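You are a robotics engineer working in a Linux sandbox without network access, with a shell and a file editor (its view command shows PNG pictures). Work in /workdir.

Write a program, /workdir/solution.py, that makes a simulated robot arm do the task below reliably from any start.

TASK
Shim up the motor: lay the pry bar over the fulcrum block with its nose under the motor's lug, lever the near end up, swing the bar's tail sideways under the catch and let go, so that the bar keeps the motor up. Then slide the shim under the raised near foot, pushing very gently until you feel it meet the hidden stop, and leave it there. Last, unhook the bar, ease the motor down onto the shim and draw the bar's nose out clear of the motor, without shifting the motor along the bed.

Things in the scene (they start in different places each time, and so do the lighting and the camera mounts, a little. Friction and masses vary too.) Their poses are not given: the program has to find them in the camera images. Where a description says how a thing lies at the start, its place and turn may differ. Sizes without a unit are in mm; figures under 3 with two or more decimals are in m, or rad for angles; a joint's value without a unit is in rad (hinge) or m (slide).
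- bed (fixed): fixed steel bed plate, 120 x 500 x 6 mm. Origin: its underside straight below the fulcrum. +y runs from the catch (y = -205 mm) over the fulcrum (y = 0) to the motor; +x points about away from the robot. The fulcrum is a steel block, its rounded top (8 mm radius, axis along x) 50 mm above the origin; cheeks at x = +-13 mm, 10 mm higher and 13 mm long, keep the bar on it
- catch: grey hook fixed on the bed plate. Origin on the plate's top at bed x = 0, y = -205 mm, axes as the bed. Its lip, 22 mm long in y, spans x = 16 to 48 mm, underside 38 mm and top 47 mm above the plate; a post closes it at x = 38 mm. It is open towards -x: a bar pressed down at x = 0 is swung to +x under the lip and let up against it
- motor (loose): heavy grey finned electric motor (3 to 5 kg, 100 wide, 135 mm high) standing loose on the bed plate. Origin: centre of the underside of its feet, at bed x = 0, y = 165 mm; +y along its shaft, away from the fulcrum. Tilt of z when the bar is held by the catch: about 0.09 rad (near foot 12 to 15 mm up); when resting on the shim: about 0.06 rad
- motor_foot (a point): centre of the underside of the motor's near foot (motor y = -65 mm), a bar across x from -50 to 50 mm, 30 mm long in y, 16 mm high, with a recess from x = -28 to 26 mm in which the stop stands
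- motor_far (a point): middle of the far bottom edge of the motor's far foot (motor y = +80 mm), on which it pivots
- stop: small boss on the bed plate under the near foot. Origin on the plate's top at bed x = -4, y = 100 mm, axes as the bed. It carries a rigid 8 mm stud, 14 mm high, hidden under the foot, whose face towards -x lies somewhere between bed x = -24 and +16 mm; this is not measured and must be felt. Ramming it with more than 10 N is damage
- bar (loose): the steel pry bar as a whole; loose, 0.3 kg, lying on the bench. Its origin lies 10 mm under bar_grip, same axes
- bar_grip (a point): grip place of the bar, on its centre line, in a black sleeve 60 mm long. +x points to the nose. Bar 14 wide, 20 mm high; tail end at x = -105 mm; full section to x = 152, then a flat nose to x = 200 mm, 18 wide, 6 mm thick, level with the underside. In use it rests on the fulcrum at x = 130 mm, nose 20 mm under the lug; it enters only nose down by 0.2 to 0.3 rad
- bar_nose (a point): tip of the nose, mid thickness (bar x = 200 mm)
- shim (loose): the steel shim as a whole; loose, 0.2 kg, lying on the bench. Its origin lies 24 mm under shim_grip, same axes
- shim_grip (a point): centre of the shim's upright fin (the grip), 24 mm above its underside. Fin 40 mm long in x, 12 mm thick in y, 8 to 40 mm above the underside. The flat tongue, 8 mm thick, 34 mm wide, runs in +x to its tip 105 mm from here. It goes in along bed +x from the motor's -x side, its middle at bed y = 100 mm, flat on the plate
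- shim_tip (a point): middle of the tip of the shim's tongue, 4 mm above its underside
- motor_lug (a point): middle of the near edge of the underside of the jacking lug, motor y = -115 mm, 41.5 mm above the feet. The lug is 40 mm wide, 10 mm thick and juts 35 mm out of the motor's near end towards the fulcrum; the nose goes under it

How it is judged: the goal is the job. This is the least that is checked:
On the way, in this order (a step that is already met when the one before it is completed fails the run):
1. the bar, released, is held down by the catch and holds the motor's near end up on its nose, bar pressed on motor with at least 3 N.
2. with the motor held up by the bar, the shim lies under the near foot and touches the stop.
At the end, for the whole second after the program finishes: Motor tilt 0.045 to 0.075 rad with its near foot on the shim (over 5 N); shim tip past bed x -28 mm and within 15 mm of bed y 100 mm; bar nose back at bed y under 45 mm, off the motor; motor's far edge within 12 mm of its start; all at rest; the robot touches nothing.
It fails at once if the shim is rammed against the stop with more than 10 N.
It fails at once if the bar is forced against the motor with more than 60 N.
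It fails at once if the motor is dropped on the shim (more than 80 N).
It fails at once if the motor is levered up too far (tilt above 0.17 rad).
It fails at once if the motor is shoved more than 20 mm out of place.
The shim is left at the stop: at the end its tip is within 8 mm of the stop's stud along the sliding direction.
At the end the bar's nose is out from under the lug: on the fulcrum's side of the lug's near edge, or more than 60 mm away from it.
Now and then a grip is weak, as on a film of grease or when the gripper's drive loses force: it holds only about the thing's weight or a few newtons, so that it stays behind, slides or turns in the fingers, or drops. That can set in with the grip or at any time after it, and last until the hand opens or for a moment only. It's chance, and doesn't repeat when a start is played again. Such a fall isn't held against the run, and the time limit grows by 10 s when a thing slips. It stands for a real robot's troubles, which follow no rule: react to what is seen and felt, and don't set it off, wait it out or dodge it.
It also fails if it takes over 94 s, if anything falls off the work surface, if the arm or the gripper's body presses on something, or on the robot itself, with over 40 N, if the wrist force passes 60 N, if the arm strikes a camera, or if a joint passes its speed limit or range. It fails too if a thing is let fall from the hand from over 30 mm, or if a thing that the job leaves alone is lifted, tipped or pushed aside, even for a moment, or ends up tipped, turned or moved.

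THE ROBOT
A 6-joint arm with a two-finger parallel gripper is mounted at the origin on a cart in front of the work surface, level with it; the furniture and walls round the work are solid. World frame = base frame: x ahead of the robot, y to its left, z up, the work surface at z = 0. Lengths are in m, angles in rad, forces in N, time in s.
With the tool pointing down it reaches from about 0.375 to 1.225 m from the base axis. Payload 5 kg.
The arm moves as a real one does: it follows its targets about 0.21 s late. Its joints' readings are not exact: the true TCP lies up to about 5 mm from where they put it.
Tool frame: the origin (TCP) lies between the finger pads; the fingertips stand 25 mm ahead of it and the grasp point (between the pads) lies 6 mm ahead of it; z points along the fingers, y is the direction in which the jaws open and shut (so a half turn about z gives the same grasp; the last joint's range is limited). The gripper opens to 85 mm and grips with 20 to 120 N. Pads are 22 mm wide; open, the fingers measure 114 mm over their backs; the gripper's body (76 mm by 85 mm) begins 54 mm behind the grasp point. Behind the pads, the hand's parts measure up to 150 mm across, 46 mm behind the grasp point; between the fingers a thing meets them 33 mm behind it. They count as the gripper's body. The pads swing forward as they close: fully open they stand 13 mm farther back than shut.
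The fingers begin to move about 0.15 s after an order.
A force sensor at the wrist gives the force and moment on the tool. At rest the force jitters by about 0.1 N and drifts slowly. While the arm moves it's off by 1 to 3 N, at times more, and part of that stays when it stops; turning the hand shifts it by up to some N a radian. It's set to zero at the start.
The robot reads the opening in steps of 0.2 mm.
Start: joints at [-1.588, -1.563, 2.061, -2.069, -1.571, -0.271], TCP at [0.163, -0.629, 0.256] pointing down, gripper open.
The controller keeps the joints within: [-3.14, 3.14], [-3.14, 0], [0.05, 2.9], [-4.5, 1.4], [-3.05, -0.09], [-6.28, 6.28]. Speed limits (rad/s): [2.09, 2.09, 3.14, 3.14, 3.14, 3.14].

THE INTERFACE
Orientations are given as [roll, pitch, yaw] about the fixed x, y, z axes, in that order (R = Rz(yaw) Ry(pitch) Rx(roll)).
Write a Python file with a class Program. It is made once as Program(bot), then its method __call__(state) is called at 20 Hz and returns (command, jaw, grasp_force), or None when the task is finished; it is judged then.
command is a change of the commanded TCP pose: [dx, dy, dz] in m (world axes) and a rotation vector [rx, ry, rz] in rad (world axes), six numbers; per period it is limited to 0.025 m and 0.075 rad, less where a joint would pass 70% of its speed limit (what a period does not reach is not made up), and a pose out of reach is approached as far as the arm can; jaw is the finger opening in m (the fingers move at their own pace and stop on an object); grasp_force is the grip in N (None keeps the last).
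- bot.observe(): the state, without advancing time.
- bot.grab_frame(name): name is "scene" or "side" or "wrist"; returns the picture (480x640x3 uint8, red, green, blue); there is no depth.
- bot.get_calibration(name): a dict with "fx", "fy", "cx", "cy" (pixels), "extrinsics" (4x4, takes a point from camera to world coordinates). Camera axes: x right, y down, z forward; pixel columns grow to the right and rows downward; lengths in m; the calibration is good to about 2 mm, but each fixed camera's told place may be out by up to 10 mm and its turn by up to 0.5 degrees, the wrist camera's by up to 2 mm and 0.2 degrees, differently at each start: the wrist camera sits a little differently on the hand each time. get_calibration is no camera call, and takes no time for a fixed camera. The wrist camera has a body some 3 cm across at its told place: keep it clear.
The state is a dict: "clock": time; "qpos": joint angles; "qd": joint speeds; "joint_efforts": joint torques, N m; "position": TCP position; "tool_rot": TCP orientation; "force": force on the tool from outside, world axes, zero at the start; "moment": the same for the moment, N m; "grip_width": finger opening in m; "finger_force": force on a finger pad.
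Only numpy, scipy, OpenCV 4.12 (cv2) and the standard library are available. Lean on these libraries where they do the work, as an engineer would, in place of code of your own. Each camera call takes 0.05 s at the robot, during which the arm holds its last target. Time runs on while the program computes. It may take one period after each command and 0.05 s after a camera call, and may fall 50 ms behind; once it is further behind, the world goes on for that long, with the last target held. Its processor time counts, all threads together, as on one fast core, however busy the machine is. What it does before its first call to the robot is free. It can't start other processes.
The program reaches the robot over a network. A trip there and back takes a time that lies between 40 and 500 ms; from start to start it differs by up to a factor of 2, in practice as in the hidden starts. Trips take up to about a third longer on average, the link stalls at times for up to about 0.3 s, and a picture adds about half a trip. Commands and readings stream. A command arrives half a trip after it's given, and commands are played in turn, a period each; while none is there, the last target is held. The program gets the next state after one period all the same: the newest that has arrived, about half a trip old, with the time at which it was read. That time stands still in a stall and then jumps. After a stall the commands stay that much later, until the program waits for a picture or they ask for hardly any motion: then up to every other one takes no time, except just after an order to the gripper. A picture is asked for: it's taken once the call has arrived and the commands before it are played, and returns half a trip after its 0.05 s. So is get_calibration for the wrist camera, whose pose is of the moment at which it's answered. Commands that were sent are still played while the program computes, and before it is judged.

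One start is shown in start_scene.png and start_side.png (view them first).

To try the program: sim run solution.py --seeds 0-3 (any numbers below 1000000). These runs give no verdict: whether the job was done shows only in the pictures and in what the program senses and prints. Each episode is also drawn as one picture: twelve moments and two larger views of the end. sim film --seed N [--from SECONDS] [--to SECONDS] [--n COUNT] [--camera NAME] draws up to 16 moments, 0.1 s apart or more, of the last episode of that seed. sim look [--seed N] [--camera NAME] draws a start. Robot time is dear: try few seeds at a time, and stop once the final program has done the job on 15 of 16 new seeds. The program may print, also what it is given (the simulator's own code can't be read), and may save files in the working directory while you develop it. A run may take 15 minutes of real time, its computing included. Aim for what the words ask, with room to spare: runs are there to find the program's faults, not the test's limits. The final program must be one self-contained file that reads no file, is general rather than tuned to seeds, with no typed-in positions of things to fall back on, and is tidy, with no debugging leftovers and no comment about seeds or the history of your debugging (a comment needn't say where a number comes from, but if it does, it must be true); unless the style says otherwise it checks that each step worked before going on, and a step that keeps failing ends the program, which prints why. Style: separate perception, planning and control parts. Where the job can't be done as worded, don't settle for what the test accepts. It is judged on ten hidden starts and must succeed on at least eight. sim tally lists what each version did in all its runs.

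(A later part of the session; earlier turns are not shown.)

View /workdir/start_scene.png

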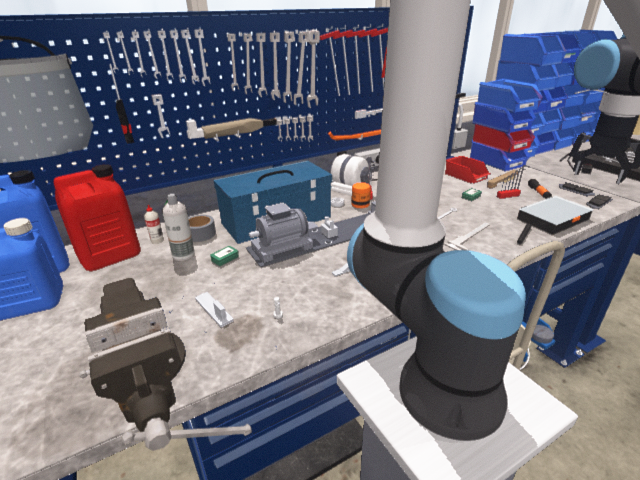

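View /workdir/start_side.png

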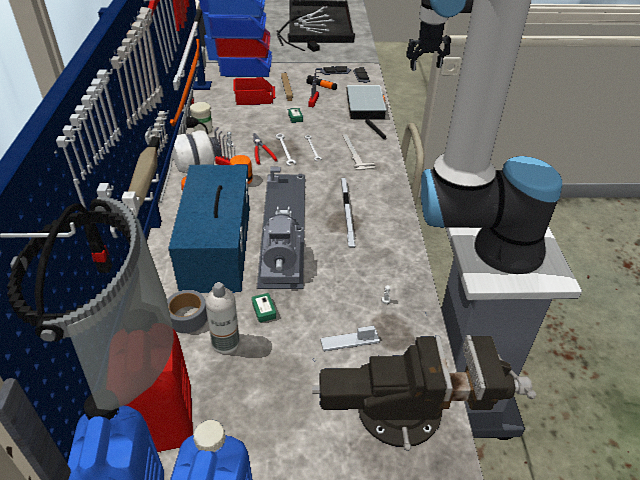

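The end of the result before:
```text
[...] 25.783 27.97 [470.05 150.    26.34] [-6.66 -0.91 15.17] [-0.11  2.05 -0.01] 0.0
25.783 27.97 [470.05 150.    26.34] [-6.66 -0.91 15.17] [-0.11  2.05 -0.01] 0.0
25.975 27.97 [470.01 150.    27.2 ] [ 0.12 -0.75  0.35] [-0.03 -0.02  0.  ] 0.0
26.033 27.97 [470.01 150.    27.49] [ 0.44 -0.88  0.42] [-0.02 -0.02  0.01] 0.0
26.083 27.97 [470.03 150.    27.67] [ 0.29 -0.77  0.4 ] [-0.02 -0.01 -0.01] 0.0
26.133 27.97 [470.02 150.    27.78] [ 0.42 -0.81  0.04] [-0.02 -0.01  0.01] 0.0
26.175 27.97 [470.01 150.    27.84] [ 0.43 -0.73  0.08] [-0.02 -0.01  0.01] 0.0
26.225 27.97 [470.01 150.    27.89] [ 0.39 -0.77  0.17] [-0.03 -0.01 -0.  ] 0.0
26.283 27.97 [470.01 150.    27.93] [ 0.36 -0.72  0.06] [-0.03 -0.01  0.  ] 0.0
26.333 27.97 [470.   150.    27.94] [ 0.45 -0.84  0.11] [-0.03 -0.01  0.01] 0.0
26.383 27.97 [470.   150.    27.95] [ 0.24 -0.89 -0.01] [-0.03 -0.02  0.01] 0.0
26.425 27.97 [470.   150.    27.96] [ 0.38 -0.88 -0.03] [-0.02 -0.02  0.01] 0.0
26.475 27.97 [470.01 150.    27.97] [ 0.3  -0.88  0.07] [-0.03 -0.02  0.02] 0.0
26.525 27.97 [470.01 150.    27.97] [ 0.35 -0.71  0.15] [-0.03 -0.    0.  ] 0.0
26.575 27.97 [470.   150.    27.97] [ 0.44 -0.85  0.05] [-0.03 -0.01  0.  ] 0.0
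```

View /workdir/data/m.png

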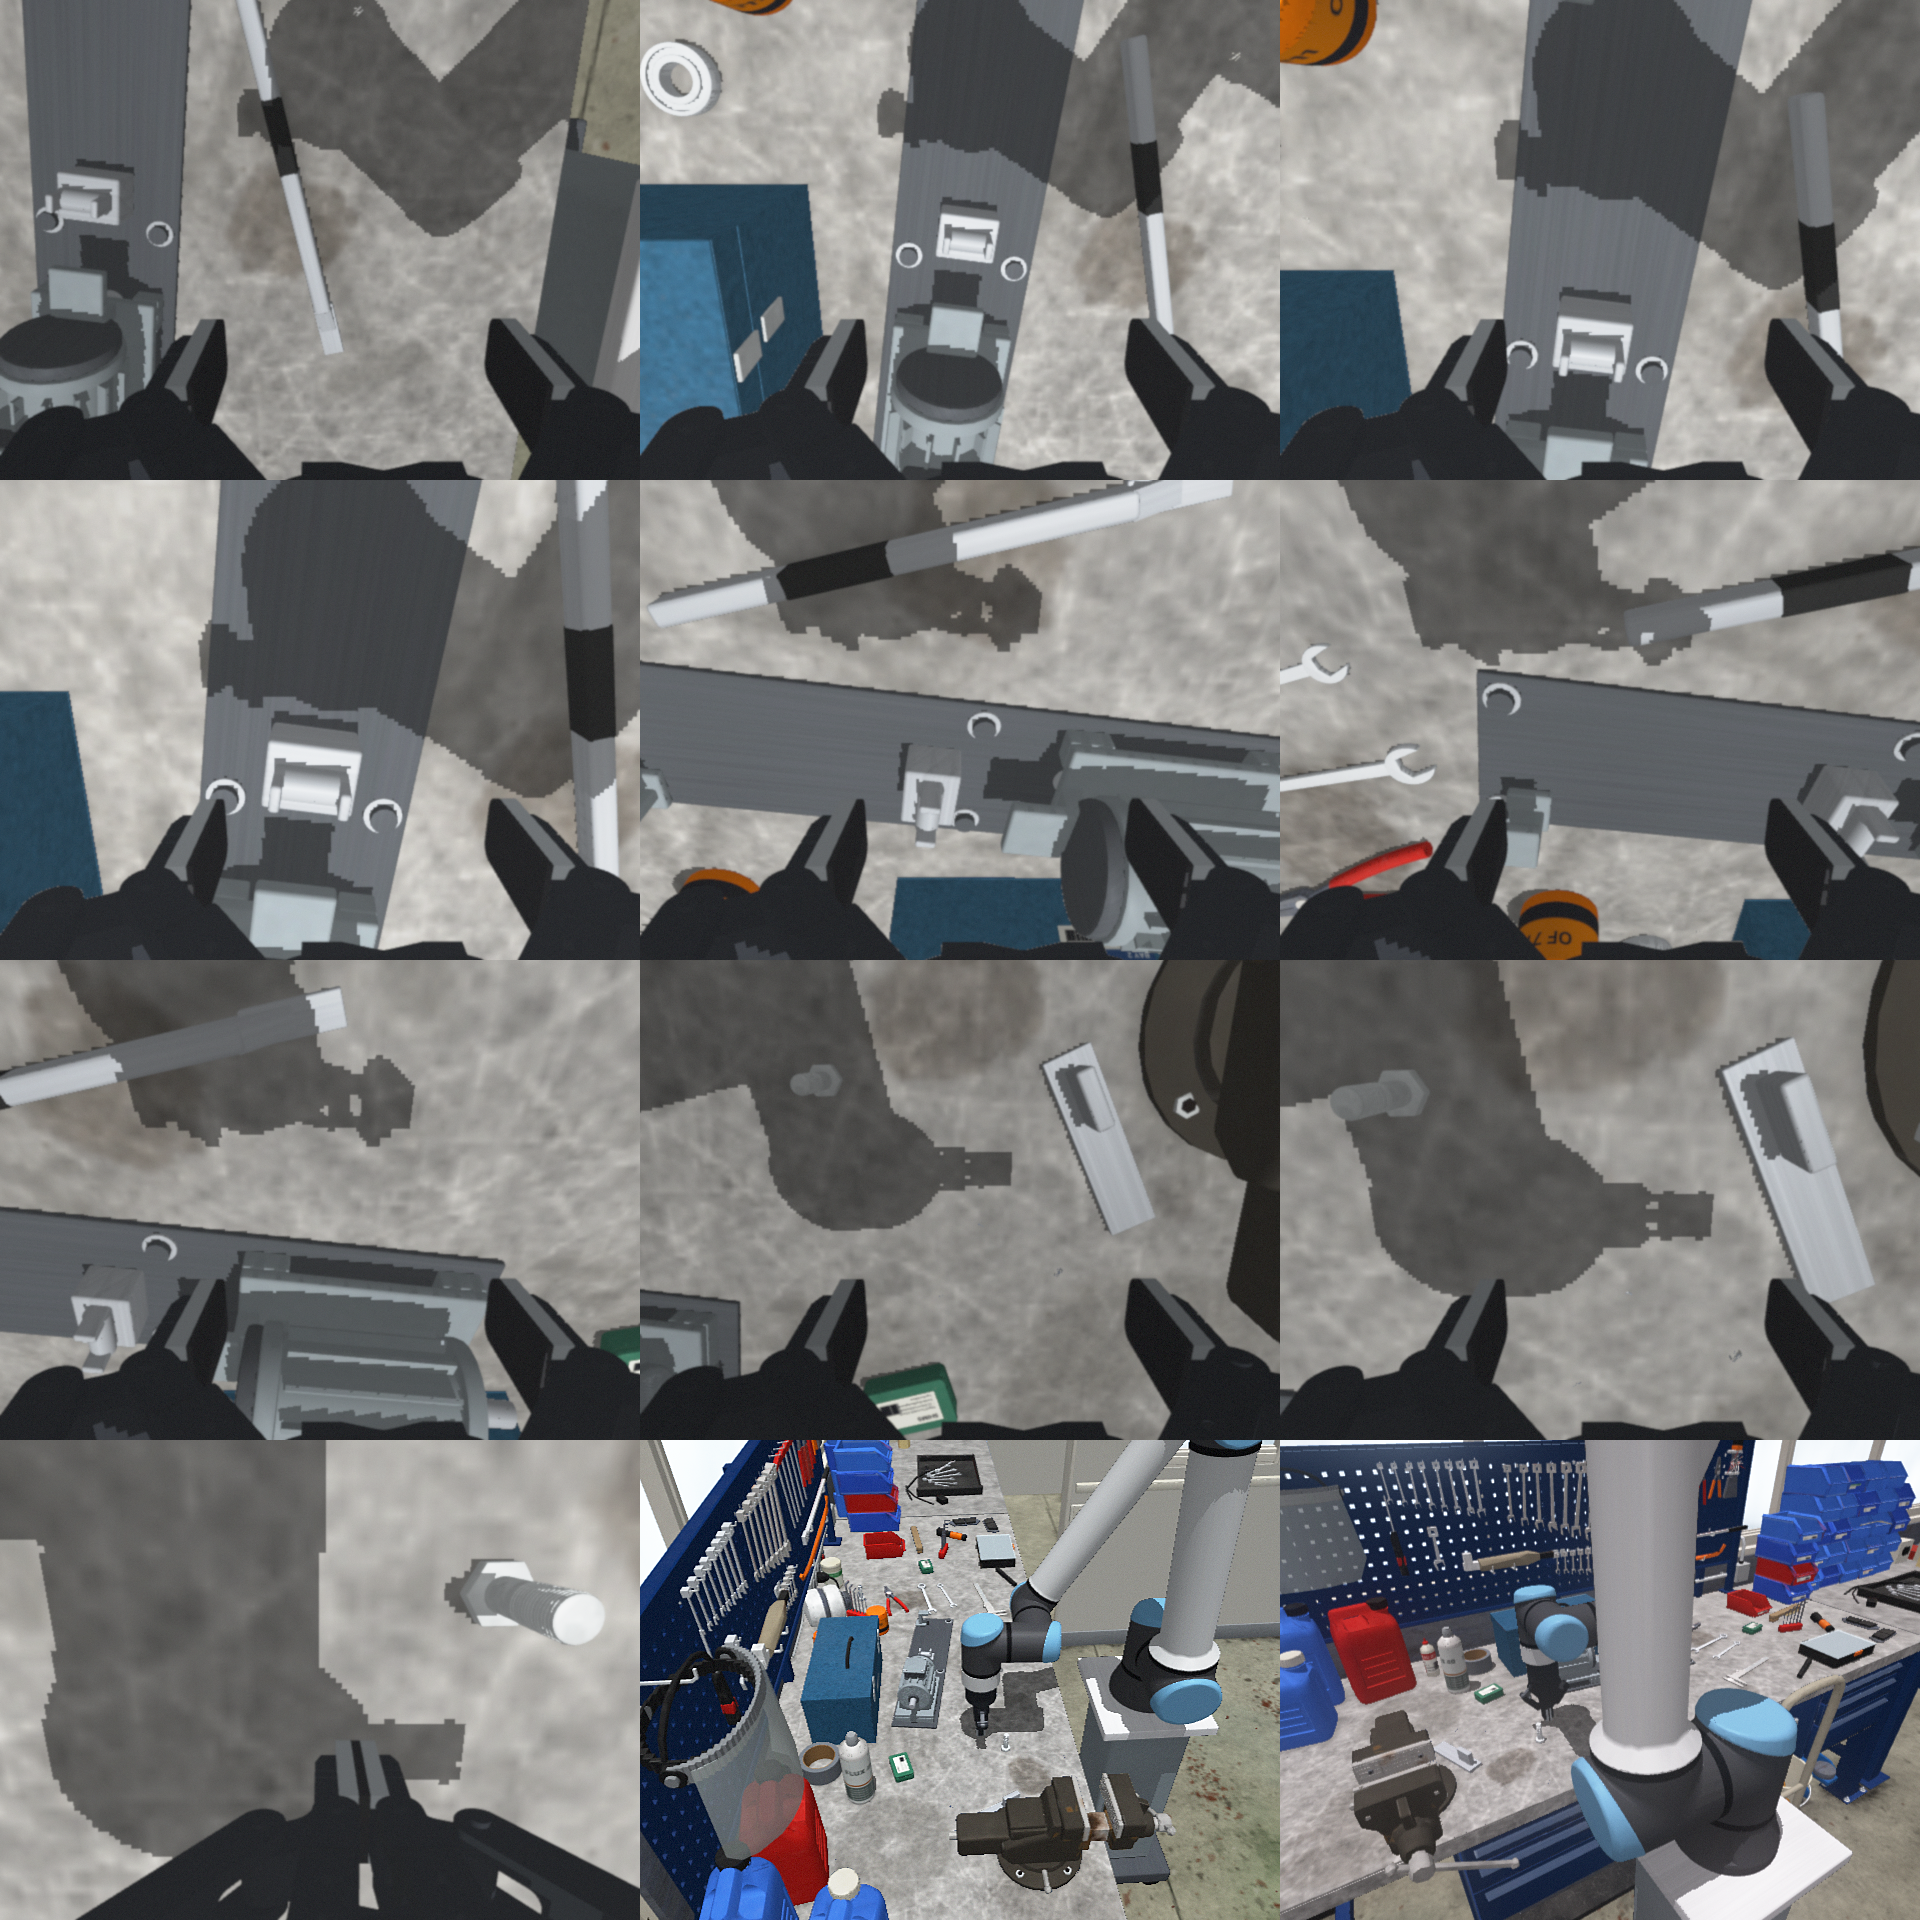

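```bash
cd /workdir; python3 -c "
import pickle,cv2,numpy as np
from scipy.spatial.transform import Rotation as Rot
np.set_printoptions(precision=5,suppress=True,linewidth=150)
log,sh=pickle.load(open('data/p1.pkl','rb'))
for s in sh:
    if s['name']!='wrist':continue
    T=np.eye(4);T[:3,:3]=Rot.from_euler('xyz',s['st']['tool_rot']).as_matrix();T[:3,3]=s['st']['position']
    M=np.linalg.inv(T)@s['cal']['extrinsics'];print(M[:3,3],Rot.from_matrix(M[:3,:3]).as_euler('xyz'),s['cal']['fx'],s['st']['qpos'])
c=lambda i,x,y:cv2.resize(sh[i]['im'][y:y+160,x:x+220,::-1],None,fx=4,fy=4,interpolation=cv2.INTER_CUBIC)
cv2.imwrite('data/m.png',np.vstack([np.hstack([c(5,190,220),c(6,220,220)]),np.hstack([c(7,150,240),c(8,130,260)])]))
"
```

View /workdir/data/m.png

```text
[ 0.07687 -0.0106  -0.11738] [-0.30346  0.00072  1.57106] 447.93107287335584 [-0.74383 -1.9556   2.37828 -1.99347 -1.5708   0.82696]
[ 0.07686 -0.0106  -0.11737] [-0.30347  0.00072  1.57105] 447.93107287335584 [-0.57294 -1.59778  2.10793 -2.08096 -1.5708   0.99786]
[ 0.07686 -0.0106  -0.11737] [-0.30347  0.00072  1.57105] 447.93107287335584 [-0.63688 -1.49263  2.19106 -2.26923 -1.5708   0.93393]
[ 0.07687 -0.0106  -0.11737] [-0.30346  0.00072  1.57104] 447.93107287335584 [-0.56787 -1.46173  2.2512  -2.36027 -1.5708   1.00294]
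[ 0.07687 -0.0106  -0.11738] [-0.30347  0.00072  1.57105] 447.93107287335584 [-0.68532 -1.77755  2.54337 -2.57166 -1.38265  2.47853]
[ 0.07687 -0.0106  -0.11738] [-0.30346  0.00072  1.57105] 447.93107287335584 [-0.96122 -1.59667  2.4273  -2.57671 -1.32607  2.202  ]
[ 0.07687 -0.0106  -0.11737] [-0.30346  0.00072  1.57105] 447.93107287335584 [-0.44801 -1.80952  2.62501 -2.6582  -1.44241  2.71117]
[ 0.07687 -0.0106  -0.11738] [-0.30347  0.00072  1.57105] 447.93107287335584 [ 0.25072 -1.66704  2.27514 -2.1789  -1.5708   3.39232]
[ 0.07687 -0.0106  -0.11737] [-0.30346  0.00071  1.57105] 447.93107287335584 [ 0.25074 -1.51856  2.36649 -2.41872 -1.57079  3.39234]
[ 0.07687 -0.0106  -0.11738] [-0.30346  0.00072  1.57105] 447.93107287335584 [-0.05151 -1.48888  2.5239  -2.60582 -1.57079  3.09009]
```

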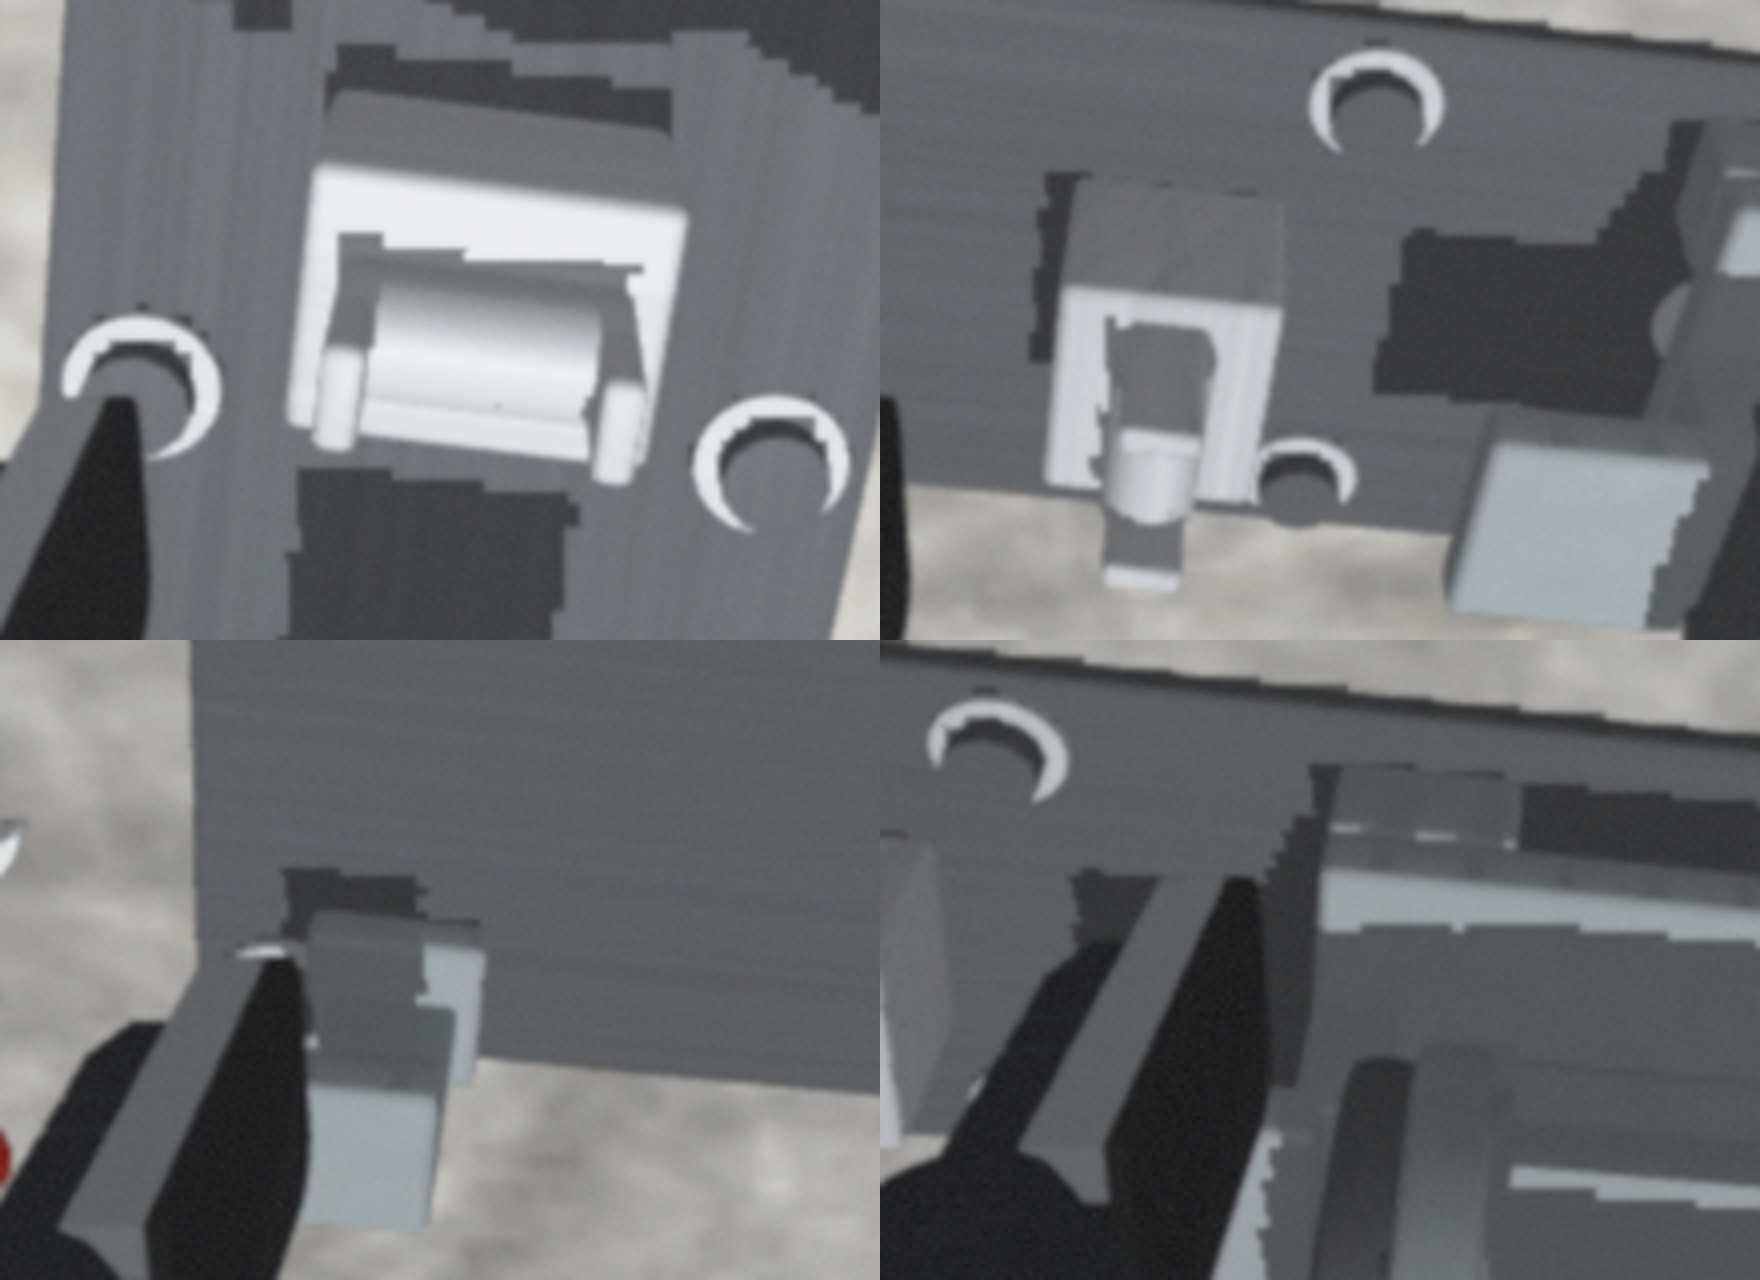

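```bash
cd /workdir; cat > dev/tri.py <<'E'
import pickle,cv2,numpy as np
np.set_printoptions(precision=1,suppress=True,linewidth=150)
log,sh=pickle.load(open('data/p1.pkl','rb'))
def ray(i,u,v):
    c=sh[i]['cal'];T=c['extrinsics'];d=T[:3,:3]@[(u-c['cx'])/c['fx'],(v-c['cy'])/c['fy'],1];return T[:3,3],d/np.linalg.norm(d)
def tri(*o):
    A=0;b=0
    for x in o:
        p,d=ray(*x);M=np.eye(3)-np.outer(d,d);A=A+M;b=b+M@p
    X=np.linalg.solve(A,b);return X*1e3,np.linalg.norm(M@(X-p))*1e3
def bp(x,z):
    p,d=ray(*x);return (p+d*(z/1e3-p[2])/d[2])*1e3
a=lambda u,v:(5,190+u/4-.375,220+v/4-.375)
b=lambda u,v:(6,220+(u-880)/4-.375,220+v/4-.375)
c=lambda u,v:(7,150+u/4-.375,240+(v-640)/4-.375)
P=dict(A=tri(a(318,163),b(1045,483)),B=tri(a(687,211),b(1063,286)),C=tri(a(645,465),b(1283,309)),wp=tri(a(141,388),b(1305,478)),wm=tri(a(771,466),b(1377,105)),cp=tri(a(338,398),b(1142,578)),cm=tri(a(619,433),b(1160,440)))
o=(P['cp'][0]+P['cm'][0])/2;o[2]=1.4
d=bp((7,198,190),7.4)-bp((8,503,302),7.4);yaw=np.arctan2(d[0],-d[1]);print(o,yaw)
R=np.array([[np.cos(yaw),-np.sin(yaw),0],[np.sin(yaw),np.cos(yaw),0],[0,0,1]])
L=lambda X:R.T@(X-o)
for k,(X,e) in P.items():print(k,L(X),round(e,2))
for k,x,z in [('corner',(7,198,190),6),('corner2',(8,503,302),6),('w3',(7,221,219),7),('lug',b(1493,443),57.5),('lug',b(1450,608),57.5),('lip',c(437,1095),53),('lip',c(428,1228),53),('cbase',c(485,925),6),('cbase',c(315,912),6),('wr',a(850,466),7),('wl',a(694,466),7)]:print(k,L(bp(x,z+1.4)))
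S=[bp((9,u,v),9.4) for u,v in[(403,103),(450,82),(514,257),(473,273)]];print(S,[np.linalg.norm(S[i]-S[i-1]) for i in range(4)])
c=lambda i,x,y,w=440,h=320:cv2.resize(sh[i]['im'][y:y+h,x:x+w,::-1],(880,640),interpolation=cv2.INTER_CUBIC)
cv2.imwrite('data/m.png',np.vstack([np.hstack([c(10,200,50),c(6,200,0)]),np.hstack([c(0,220,150,220,160),c(10,130,290,220,160)])]))
E
python3 dev/tri.py
```

View /workdir/data/m.png

```text
[ 605.5 -151.     1.4] -0.1328205302923497
A [ 22.1 -17.7  37.1] 0.23
B [-22.4 -17.3  36.5] 0.05
C [-22.5  17.4  36.7] 0.26
wp [45.6 30.6  8.8] 0.44
wm [-44.5  30.2   9.7] 0.04
cp [15.5 -0.  60.7] 0.15
cm [-15.5   0.   60.5] 0.04
corner [ -59.9 -238.5    6. ]
corner2 [-59.9 257.5   6. ]
w3 [ -42.7 -225.4    7. ]
lug [-18.4  50.2  57.5]
lug [20.4 50.9 57.5]
lip [  16.9 -194.8   53. ]
lip [  47.8 -194.5   53. ]
cbase [  28.4 -191.3    6. ]
cbase [  29.2 -220.1    6. ]
wr [-56.5  30.2   7. ]
wl [-34.2  33.1   7. ]
[array([398.8, 344. ,   9.4]), array([385.6, 373.8,   9.4]), array([507. , 431.2,   9.4]), array([519.6, 402.4,   9.4])] [np.float64(134.2591017594038), np.float64(32.6462143026061), np.float64(134.2310248812116), np.float64(31.39354619456966)]
```

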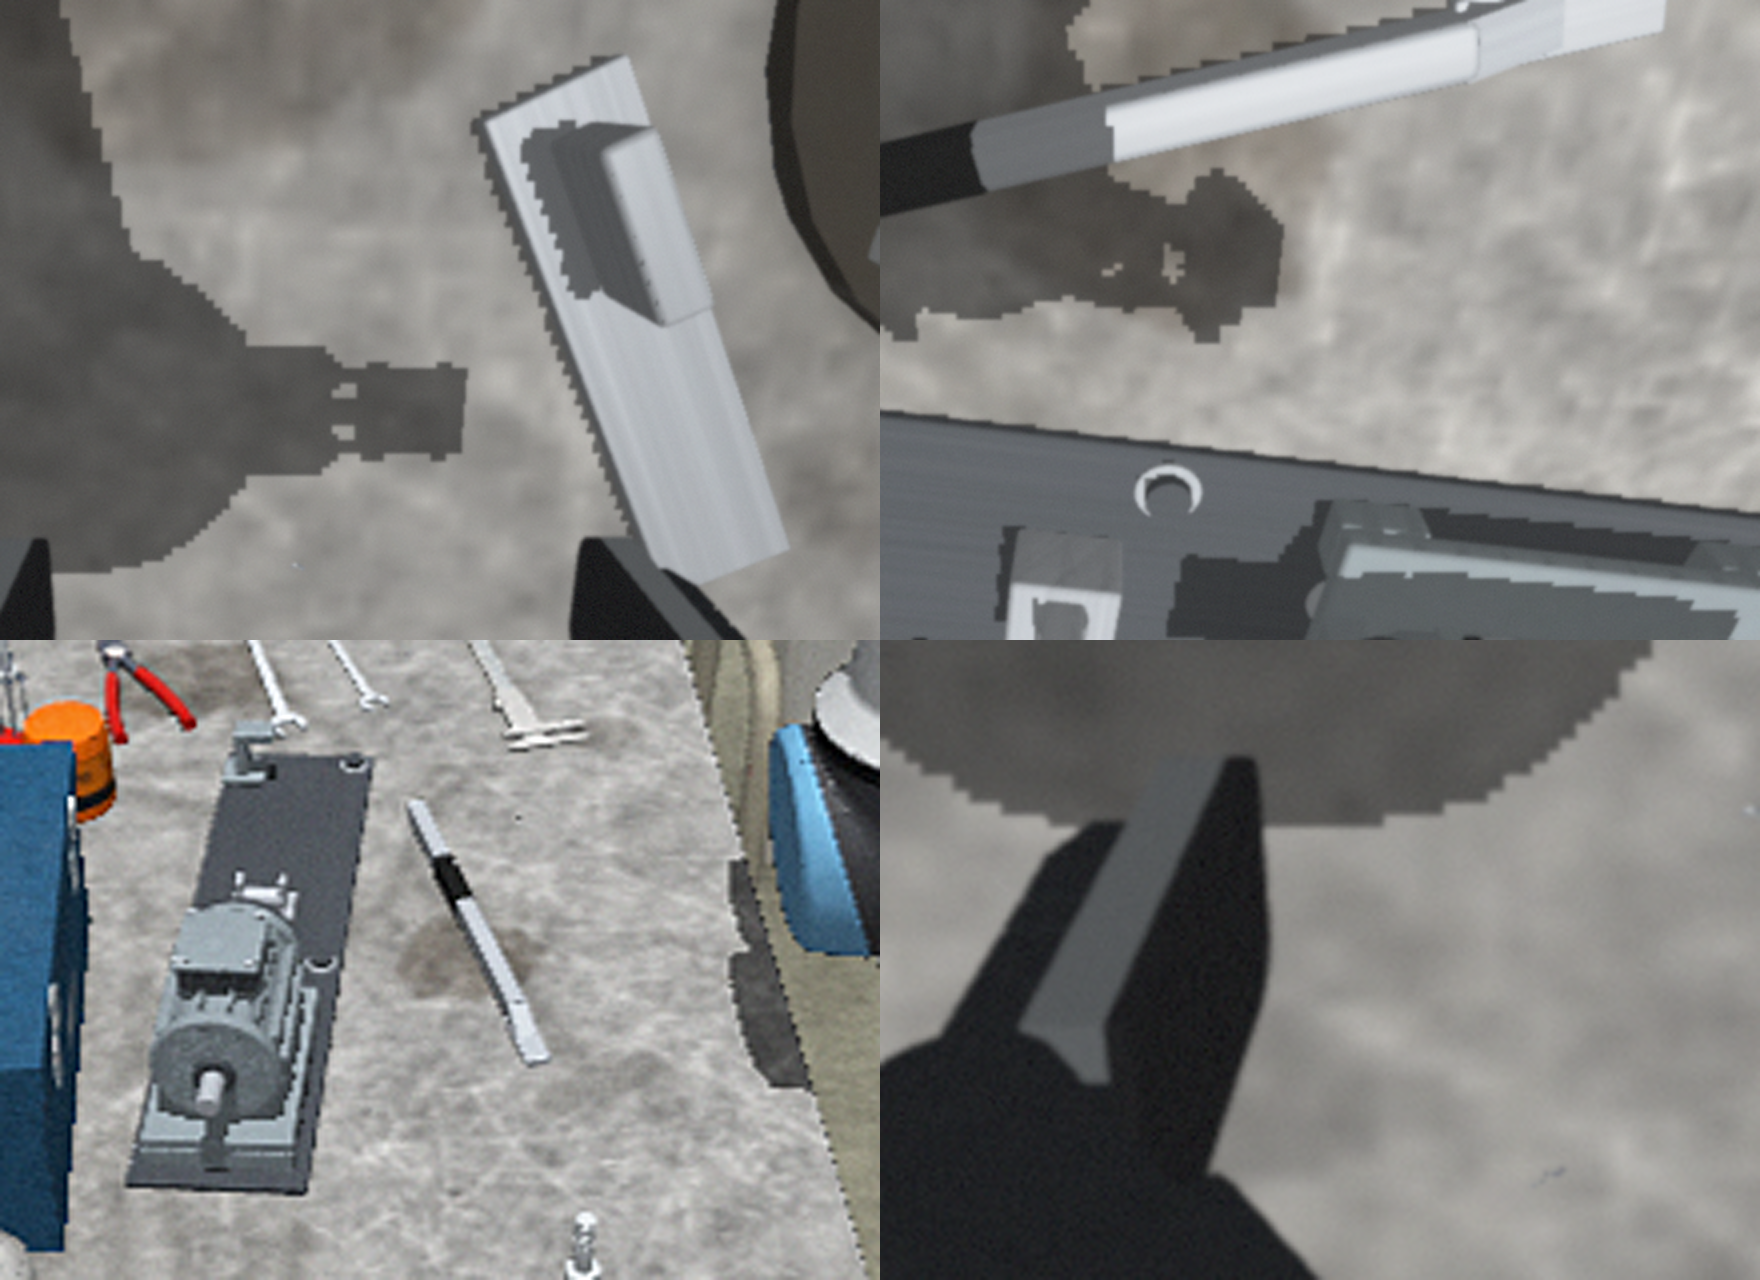

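```bash
cd /workdir; cat > dev/grab.py <<'E'
import pickle,time
class Program:
    def __init__(s,bot):
        d={n:(bot.grab_frame(n),bot.get_calibration(n)) for n in('side','wrist')};d['st']=bot.observe()
        pickle.dump(d,open('/workdir/data/start_%d.pkl'%(d['side'][1]['fx']*1e4),'wb'))
    def __call__(s,st): return None
E
time sim run dev/grab.py --seeds 0-19 | tail -2; ls data/start_* | wc -l
cat > dev/a_head.py <<'E'
"""Shim up a motor with a pry bar.

Parts: geometry (frames and the things' shapes), perception (edge models fitted to pictures),
planning (poses and paths), control (streamed, force-guarded motion) and the job that ties them
together. Lengths are in metres unless marked as mm; poses are 4x4 matrices.
"""
from collections import deque, namedtuple

import cv2
import numpy as np
from scipy.ndimage import gaussian_filter1d
from scipy.spatial.transform import Rotation, Slerp

cv2.setNumThreads(1)

MM = 1e-3
PERIOD = 0.05


# ======================================================================================
# Geometry
# ======================================================================================

def pose(xyz=(0, 0, 0), roll=0.0, pitch=0.0, yaw=0.0):
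    T = np.eye(4)
    T[:3, :3] = Rotation.from_euler("xyz", [roll, pitch, yaw]).as_matrix()
    T[:3, 3] = xyz
    return T


def shift(x=0.0, y=0.0, z=0.0):
    T = np.eye(4)
    T[:3, 3] = x, y, z
    return T


inverse = np.linalg.inv


def apply(T, points):
    return np.asarray(points) @ T[:3, :3].T + T[:3, 3]


def angles(T):
    """Roll, pitch and yaw. A positive pitch points the x axis downwards."""
    return Rotation.from_matrix(T[:3, :3]).as_euler("xyz")


def turn_between(A, B):
    """Rotation vector, in world axes, that takes A's orientation to B's."""
    return Rotation.from_matrix(B[:3, :3] @ A[:3, :3].T).as_rotvec()


def tool_pose(state):
    return pose(state["position"], *state["tool_rot"])


def hidden_by(boxes, points, eye):
    """Which points have one of the axis-aligned boxes (n, 3, 2) between them and the eye."""
    rays = eye - points
    length = np.linalg.norm(rays, axis=1, keepdims=True)
    t = (boxes[None] - points[:, None, :, None]) / (rays / length + 1e-12)[:, None, :, None]
    enter = np.minimum(t[..., 0], t[..., 1]).max(axis=2)
    leave = np.maximum(t[..., 0], t[..., 1]).min(axis=2)
    return (np.minimum(leave, length) - np.maximum(enter, 0) > 0.2 * MM).any(axis=1)


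Edges = namedtuple("Edges", "points tangents outward dark")


class Shape:
    """A thing made of boxes (x0, x1, y0, y1, z0, z1 in mm), with samples along their edges.

    `dark` boxes are darker than what lies round them; `masks` only hide other boxes' edges.
    `level` is the height of the outline that shows best from above.
    """

    def __init__(self, plain, dark=(), masks=(), spacing=5.0, level=0.0):
        drawn = list(plain) + list(dark)
        self.boxes = np.array(drawn + list(masks), float).reshape(-1, 3, 2) * MM
        self.level = level * MM
        self.spacing = spacing * MM
        unit, rows = np.eye(3), []
        for index, box in enumerate(self.boxes[:len(drawn)]):
            for along, a, b in ((0, 1, 2), (1, 2, 0), (2, 0, 1)):
                length = box[along, 1] - box[along, 0]
                count = int(round(length / self.spacing))
                for i, j, k in np.ndindex(2, 2, count):
                    point = (unit[along] * (box[along, 0] + length * (k + 0.5) / count)
                             + unit[a] * box[a, i] + unit[b] * box[b, j])
                    rows.append((point, unit[along], unit[a] * (2 * i - 1), unit[b] * (2 * j - 1),
                                 index >= len(plain)))
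        self.points, self.tangents, self.face_a, self.face_b, self.dark = map(np.array, zip(*rows))

    def edges_seen_from(self, eye):
        """The edge samples in sight of `eye`; everything is in the thing's own frame."""
        front_a = ((eye - self.points) * self.face_a).sum(axis=1) > 0
        front_b = ((eye - self.points) * self.face_b).sum(axis=1) > 0
        keep = np.flatnonzero(front_a | front_b)
        keep = keep[~hidden_by(self.boxes, self.points[keep], eye)]
        return Edges(self.points[keep], self.tangents[keep], (self.face_a + self.face_b)[keep],
                     (self.dark & (front_a != front_b))[keep])


# The bed's frame is as in the task. The frames of the bar and of the shim lie on their
# undersides, straight below their grip places.
BED = Shape(plain=[(-22.5, 22.5, -17.5, 17.5, 6, 36),                        # fulcrum block
                   (13, 18, -6.5, 6.5, 36, 60), (-18, -13, -6.5, 6.5, 36, 60),  # cheeks
                   (16, 48, -216, -194, 44, 53)],                            # lip of the catch
            dark=[(-60, 60, -240, 260, 0, 6)],                               # plate
            masks=[(-13, 13, -8, 8, 36, 50), (28, 58, -220, -190, 6, 44),    # roller, catch post
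                   (-50, 50, 80, 250, 6, 120), (-25, 25, 120, 210, 6, 141)],  # motor
            spacing=8.0, level=6.0)
BAR = Shape(plain=[(-105, -30, -7, 7, 0, 20), (30, 152, -7, 7, 0, 20), (152, 200, -9, 9, 0, 6)],
            dark=[(-30, 30, -7, 7, 0, 20)], spacing=5.0, level=14.0)
SHIM = Shape(plain=[(-30, 105, -17, 17, 0, 8), (-20, 20, -6, 6, 8, 40)], spacing=5.0, level=6.0)
E
cat > dev/b_perc.py <<'E'


# ======================================================================================
# Perception
# ======================================================================================

Sighting = namedtuple("Sighting", "pose support")


class View:
    """A picture with its calibration. `hand` is (tool pose, jaw opening) for a wrist picture."""

    def __init__(self, picture, calibration, hand=None):
        self.picture = picture
        # In log brightness an edge is as strong in shadow as in the light.
        self.log = cv2.GaussianBlur(np.log(picture.astype(np.float32) + 12), (0, 0), 0.7)
        self.focal = np.array([calibration["fx"], calibration["fy"]])
        self.centre = np.array([calibration["cx"], calibration["cy"]])
        self.camera = np.array(calibration["extrinsics"], float)
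        self.eye = self.camera[:3, 3]
        self.hand = hand

    def project(self, points):
        local = (points - self.eye) @ self.camera[:3, :3]
        return local[..., :2] / np.maximum(local[..., 2:], 1e-3) * self.focal + self.centre

    def onto_level(self, points, z):
        """Where the lines of sight to `points` cross the height z."""
        rays = points - self.eye
        return (self.eye + rays * (z - self.eye[2]) / rays[:, 2:])[:, :2]

    def sample(self, pixels):
        return cv2.remap(self.log, pixels.astype(np.float32), None, cv2.INTER_LINEAR,
                         borderMode=cv2.BORDER_REPLICATE)

    def shows(self, points):
        pixels = self.project(points)
        shown = ((pixels > 4) & (pixels < np.array(self.log.shape[1::-1]) - 5)).all(axis=1)
        if self.hand is not None:
            tool, opening = self.hand
            to_tool = inverse(tool)
            shown &= ~hidden_by(hand_boxes(opening), apply(to_tool, points), apply(to_tool, self.eye))
        return shown

    def edges(self, shape, T):
        """The edge samples, in the world frame, that this picture would show of `shape` at T."""
        local = shape.edges_seen_from(apply(inverse(T), self.eye))
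        points, R = apply(T, local.points), T[:3, :3]
        keep = self.shows(points)
        return Edges(points[keep], local.tangents[keep] @ R.T, local.outward[keep] @ R.T,
                     local.dark[keep])


def hand_boxes(opening):
    """Pads, finger links and palm, as boxes in the tool frame."""
    half = opening / MM / 2
    tip = 26 - 13 * (half / 42.5) ** 2
    boxes = [(-38, 38, -43, 43, -90, -48)]
    for x, y0, y1, z in ((12, half - 1, half + 15, tip), (19, half - 1, 70, tip - 38)):
        boxes += [(-x, x, y0, y1, -50, z), (-x, x, -y1, -y0, -50, z)]
    return np.array(boxes).reshape(-1, 3, 2) * MM


class EdgeMap:
    """Oriented edge strength of a picture, laid out on a level rectangle of the world."""

    BINS = 32

    def __init__(self, view, low, high, z, cell):
        self.view, self.low, self.z, self.cell = view, np.asarray(low, float), z, cell
        xs, ys = (np.arange(low[i], high[i], cell) for i in (0, 1))
        grid = np.stack(np.broadcast_arrays(xs[:, None], ys[None], z), axis=-1)
        flat = view.sample(view.project(grid)).mean(axis=2)
        self.size = np.array(flat.shape)
        i, j = np.mgrid[-5:6, -5:6]
        self.rising = []
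        for angle in np.arange(self.BINS) * 2 * np.pi / self.BINS:
            across = i * np.cos(angle) + j * np.sin(angle)
            along = j * np.cos(angle) - i * np.sin(angle)
            kernel = across * np.exp(-across ** 2 / 1.3 - along ** 2 / 14)
            step = np.maximum(cv2.filter2D(flat, -1, kernel / kernel[kernel > 0].sum()), 0)
            self.rising.append(step)
        strongest = np.max(self.rising, axis=0) + 1e-6
        self.rising = [cv2.dilate((s / strongest) ** 2 * s / (s + 0.08), np.ones((3, 3)))
                       for s in self.rising]
        self.either = [np.maximum(self.rising[k], self.rising[k - self.BINS // 2])
                       for k in range(self.BINS)]

    def match(self, shape, T, relief):
        """Score of `shape`, turned as in T, with its origin over each cell."""
        edges = self.view.edges(shape, T)
        near = np.abs(edges.points[:, 2] - self.z) < relief
        spots = self.view.onto_level(edges.points, self.z)
        normals = outward_normals(lambda p: self.view.onto_level(p, self.z), edges)
        bins = np.rint(np.arctan2(normals[:, 1], normals[:, 0]) / (2 * np.pi) * self.BINS).astype(int)
        offsets = np.rint((spots - T[:2, 3]) / self.cell).astype(int)
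        near &= (np.abs(offsets) < self.size).all(axis=1)
        total, (rows, columns) = np.zeros(self.size, np.float32), self.size
        for (i, j), k, dark in zip(offsets[near].tolist(), bins[near], edges.dark[near]):
            source = self.rising[k] if dark else self.either[k]
            total[max(-i, 0):rows - max(i, 0), max(-j, 0):columns - max(j, 0)] += \
                source[max(i, 0):rows + min(i, 0), max(j, 0):columns + min(j, 0)]
        return total / max(near.sum(), 20)

    def search(self, shape, trials, count, reach=np.inf, relief=np.inf):
        """The best few poses got by sliding the trial poses level, by up to `reach`."""
        found = []
        for T in trials:
            score = self.match(shape, T, relief)
            for axis in (0, 1):
                distance = self.low[axis] + np.arange(self.size[axis]) * self.cell - T[axis, 3]
                score.swapaxes(0, axis)[np.abs(distance) > reach] = 0
            for _ in range(count):
                _, best, _, (j, i) = cv2.minMaxLoc(score)
                cv2.circle(score, (j, i), 6, 0, -1)
                found.append((best, shift(*(self.low + np.array([i, j]) * self.cell - T[:2, 3])) @ T))
        chosen, probes = [], [(0, 0, 0), (0.05, 0, 0)]
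        for _, T in sorted(found, key=lambda item: -item[0]):
            if all(np.abs(apply(T, probes) - apply(C, probes)).max() > 5 * self.cell for C in chosen):
                chosen.append(T)
                if len(chosen) == count:
                    break
        return chosen


def outward_normals(project, edges):
    """Unit normals of the projected edges, pointing away from their boxes."""
    spots = project(edges.points)
    along = project(edges.points + MM * edges.tangents) - spots
    normals = along[:, ::-1] * [1, -1] / (np.linalg.norm(along, axis=1, keepdims=True) + 1e-12)
    away = project(edges.points + MM * edges.outward) - spots
    return normals * np.where((normals * away).sum(axis=1) < 0, -1, 1)[:, None]


def measure_edges(view, edges, spacing, reach):
    """For each sample: its normal, the pixels along it to the picture's edge, that edge's weight."""
    spots, normals = view.project(edges.points), outward_normals(view.project, edges)
    along = view.project(edges.points + spacing * edges.tangents) - spots
    steps = np.arange(-reach - 1.5, reach + 1.6, 0.5)
    line = spots[:, None] + steps[None, :, None] * normals[:, None]
    profile = np.mean([view.sample(line + s * along[:, None]) for s in (-0.4, -0.2, 0, 0.2, 0.4)], axis=0)
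    rise = profile[:, 4:] - profile[:, :-4]
    grey = rise.mean(axis=2)
    tint = np.linalg.norm(rise - grey[..., None], axis=2)
    strength = np.where(edges.dark[:, None], np.maximum(grey, 0), np.hypot(grey, tint))
    before, here, after = strength[:, :-2], strength[:, 1:-1], strength[:, 2:]
    places = steps[3:-3] + 0.25 * (after - before) / np.maximum(2 * here - before - after, 1e-6)
    weight = np.where((here >= before) & (here > after), here ** 2 / (here ** 2 + 0.05 ** 2), 0)
    best = np.argmax(weight * np.exp(-(steps[3:-3] / reach) ** 2), axis=1)
    rows = np.arange(len(best))
    return normals, np.clip(places[rows, best], -reach - 1, reach + 1), weight[rows, best]


def fit(shape, views, start, slack, reaches=(5, 4, 3, 2, 2)):
    """Pull `shape` from `start` onto the pictures' edges.

    `slack` says how far it may be expected to move along and about its own three axes.
    The support is the share of its visible edges that are then found in the pictures.
    """
    T, moved, support = start, np.zeros(6), 0.0
    prior = 1 / (np.asarray(slack, float) + 1e-7) ** 2
    for reach in reaches:
        matrix, vector, agreement = np.diag(prior), -prior * moved, []
        for view in views:
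            edges = view.edges(shape, T)
            if len(edges.points) < 8:
                continue
            normals, errors, weight = measure_edges(view, edges, shape.spacing, reach)
            axes, arms = T[:3, :3].T[:, None], edges.points - T[:3, 3]
            motions = np.concatenate([axes + 0 * arms, np.cross(axes, arms)])
            flow = (view.project(edges.points + 1e-5 * motions) - view.project(edges.points)) / 1e-5
            jacobian = (flow * normals).sum(axis=2)
            agreement.append(weight * np.exp(-(errors / 1.5) ** 2))
            weight = weight / (1 + (errors / (0.35 * reach)) ** 2)
            matrix = matrix + (jacobian * weight) @ jacobian.T
            vector = vector + (jacobian * weight) @ errors
        if not agreement:
            return Sighting(start, 0.0)
        change = np.linalg.solve(matrix, vector)
        T, moved = T @ pose(change[:3], *change[3:]), moved + change
        support = float(np.concatenate(agreement).mean())
    return Sighting(T, support)


def best_fits(shape, views, starts, slack, **options):
    return sorted((fit(shape, views, T, slack, **options) for T in starts), key=lambda s: -s.support)


BENCH_AREA = ((0.22, -0.62), (0.88, 0.58))     # the part of the bench that is searched
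ON_A_LEVEL = (0.02, 0.02, 0, 0, 0, 0.1)


def find_on_bench(view):
    """Likely poses, best first, of the bed, the bar and the shim in a fixed camera's picture."""
    edge_map = EdgeMap(view, *BENCH_AREA, z=8 * MM, cell=3 * MM)
    middle = (*np.mean(BENCH_AREA, axis=0), 0)
    results = []
    for shape, yaws, count in ((BED, np.arange(-0.5, 0.51, 0.025), 2),
                               (BAR, np.pi / 2 + np.arange(-0.8, 0.81, 0.04), 4),
                               (SHIM, np.arange(-1.0, 1.01, 0.07), 10)):
        starts = edge_map.search(shape, [pose(middle, yaw=yaw) for yaw in yaws], count, relief=13 * MM)
        results.append(best_fits(shape, [view], starts, ON_A_LEVEL, reaches=(3, 2, 2)))
    return results


def find_near(shape, views, guesses, reach, turn, slack):
    """Best pose of `shape` within `reach` and `turn` of any of the guesses, in close pictures."""
    starts = []
    for guess in guesses:
        spots = np.vstack([views[0].edges(shape, guess).points, guess[:3, 3]])[:, :2]
        margin = reach + 0.1 * min(turn, 1.5) + 0.01
        edge_map = EdgeMap(views[0], spots.min(axis=0) - margin, spots.max(axis=0) + margin,
                           z=guess[2, 3] + shape.level, cell=2 * MM)
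        trials = [pose(guess[:3, 3], yaw=yaw) @ shift(*-guess[:3, 3]) @ guess
                  for yaw in np.linspace(-turn, turn, 2 * int(turn / 0.03) + 1)]
        starts += edge_map.search(shape, trials, 3, reach)
    return best_fits(shape, views, starts, slack)[0]
E
cat > dev/tools.py <<'E'
import glob,pickle,time
exec(open('/workdir/dev/a_head.py').read()+open('/workdir/dev/b_perc.py').read())
np.set_printoptions(precision=3,suppress=True,linewidth=170)
def draw(v,items,k=2):
    im=cv2.resize(v.picture[...,::-1],None,fx=k,fy=k,interpolation=cv2.INTER_CUBIC)
    for sh,T in items:
        for p in v.project(v.edges(sh,T).points): cv2.circle(im,tuple(np.rint(((p+.5)*k-.5)*16).astype(int).tolist()),16,(0,0,255),-1,cv2.LINE_AA,4)
    return im
def mont(ims,n,f='/workdir/data/m.png'):
    ims=ims+[ims[0]*0]*(-len(ims)%n)
    cv2.imwrite(f,np.vstack([np.hstack(ims[i:i+n]) for i in range(0,len(ims),n)]))
def fmt(T): return '%s %s'%((T[:3,3]*1e3).round(1),angles(T).round(3))
E
cat > dev/t1.py <<'E'
exec(open('/workdir/dev/tools.py').read())
ims=[]
for f in sorted(glob.glob('data/start_*')):
    d=pickle.load(open(f,'rb'));t=time.process_time();v=View(*d['side']);r=find_on_bench(v)
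    print('%.2f'%(time.process_time()-t),*[(s[0].pose[:2,3],round(float(angles(s[0].pose)[2]),2),np.array([x.support for x in s[:2]]).round(2)) for s in r])
    ims.append(draw(v,[(sh,s[0].pose) for sh,s in zip((BED,BAR,SHIM),r)])[280:760,460:840])
mont(ims,5)
E
python3 dev/t1.py | sed 's/array//g'
```

View /workdir/data/m.png

```text
  peaks (forces smoothed over 0.04 s; joint_speed as a share of its limit): {'wrist_N': 0.03, 'joint_speed': 0.0}
20 run
1
1.48 (([ 0.616, -0.026]), -0.1, ([0.61, 0.5 ])) (([ 0.764, -0.189]), 1.61, ([0.75, 0.75])) (([0.482, 0.278]), 0.32, ([0.8 , 0.69]))

real	1m7.346s
user	0m0.065s
sys	0m0.033s
```

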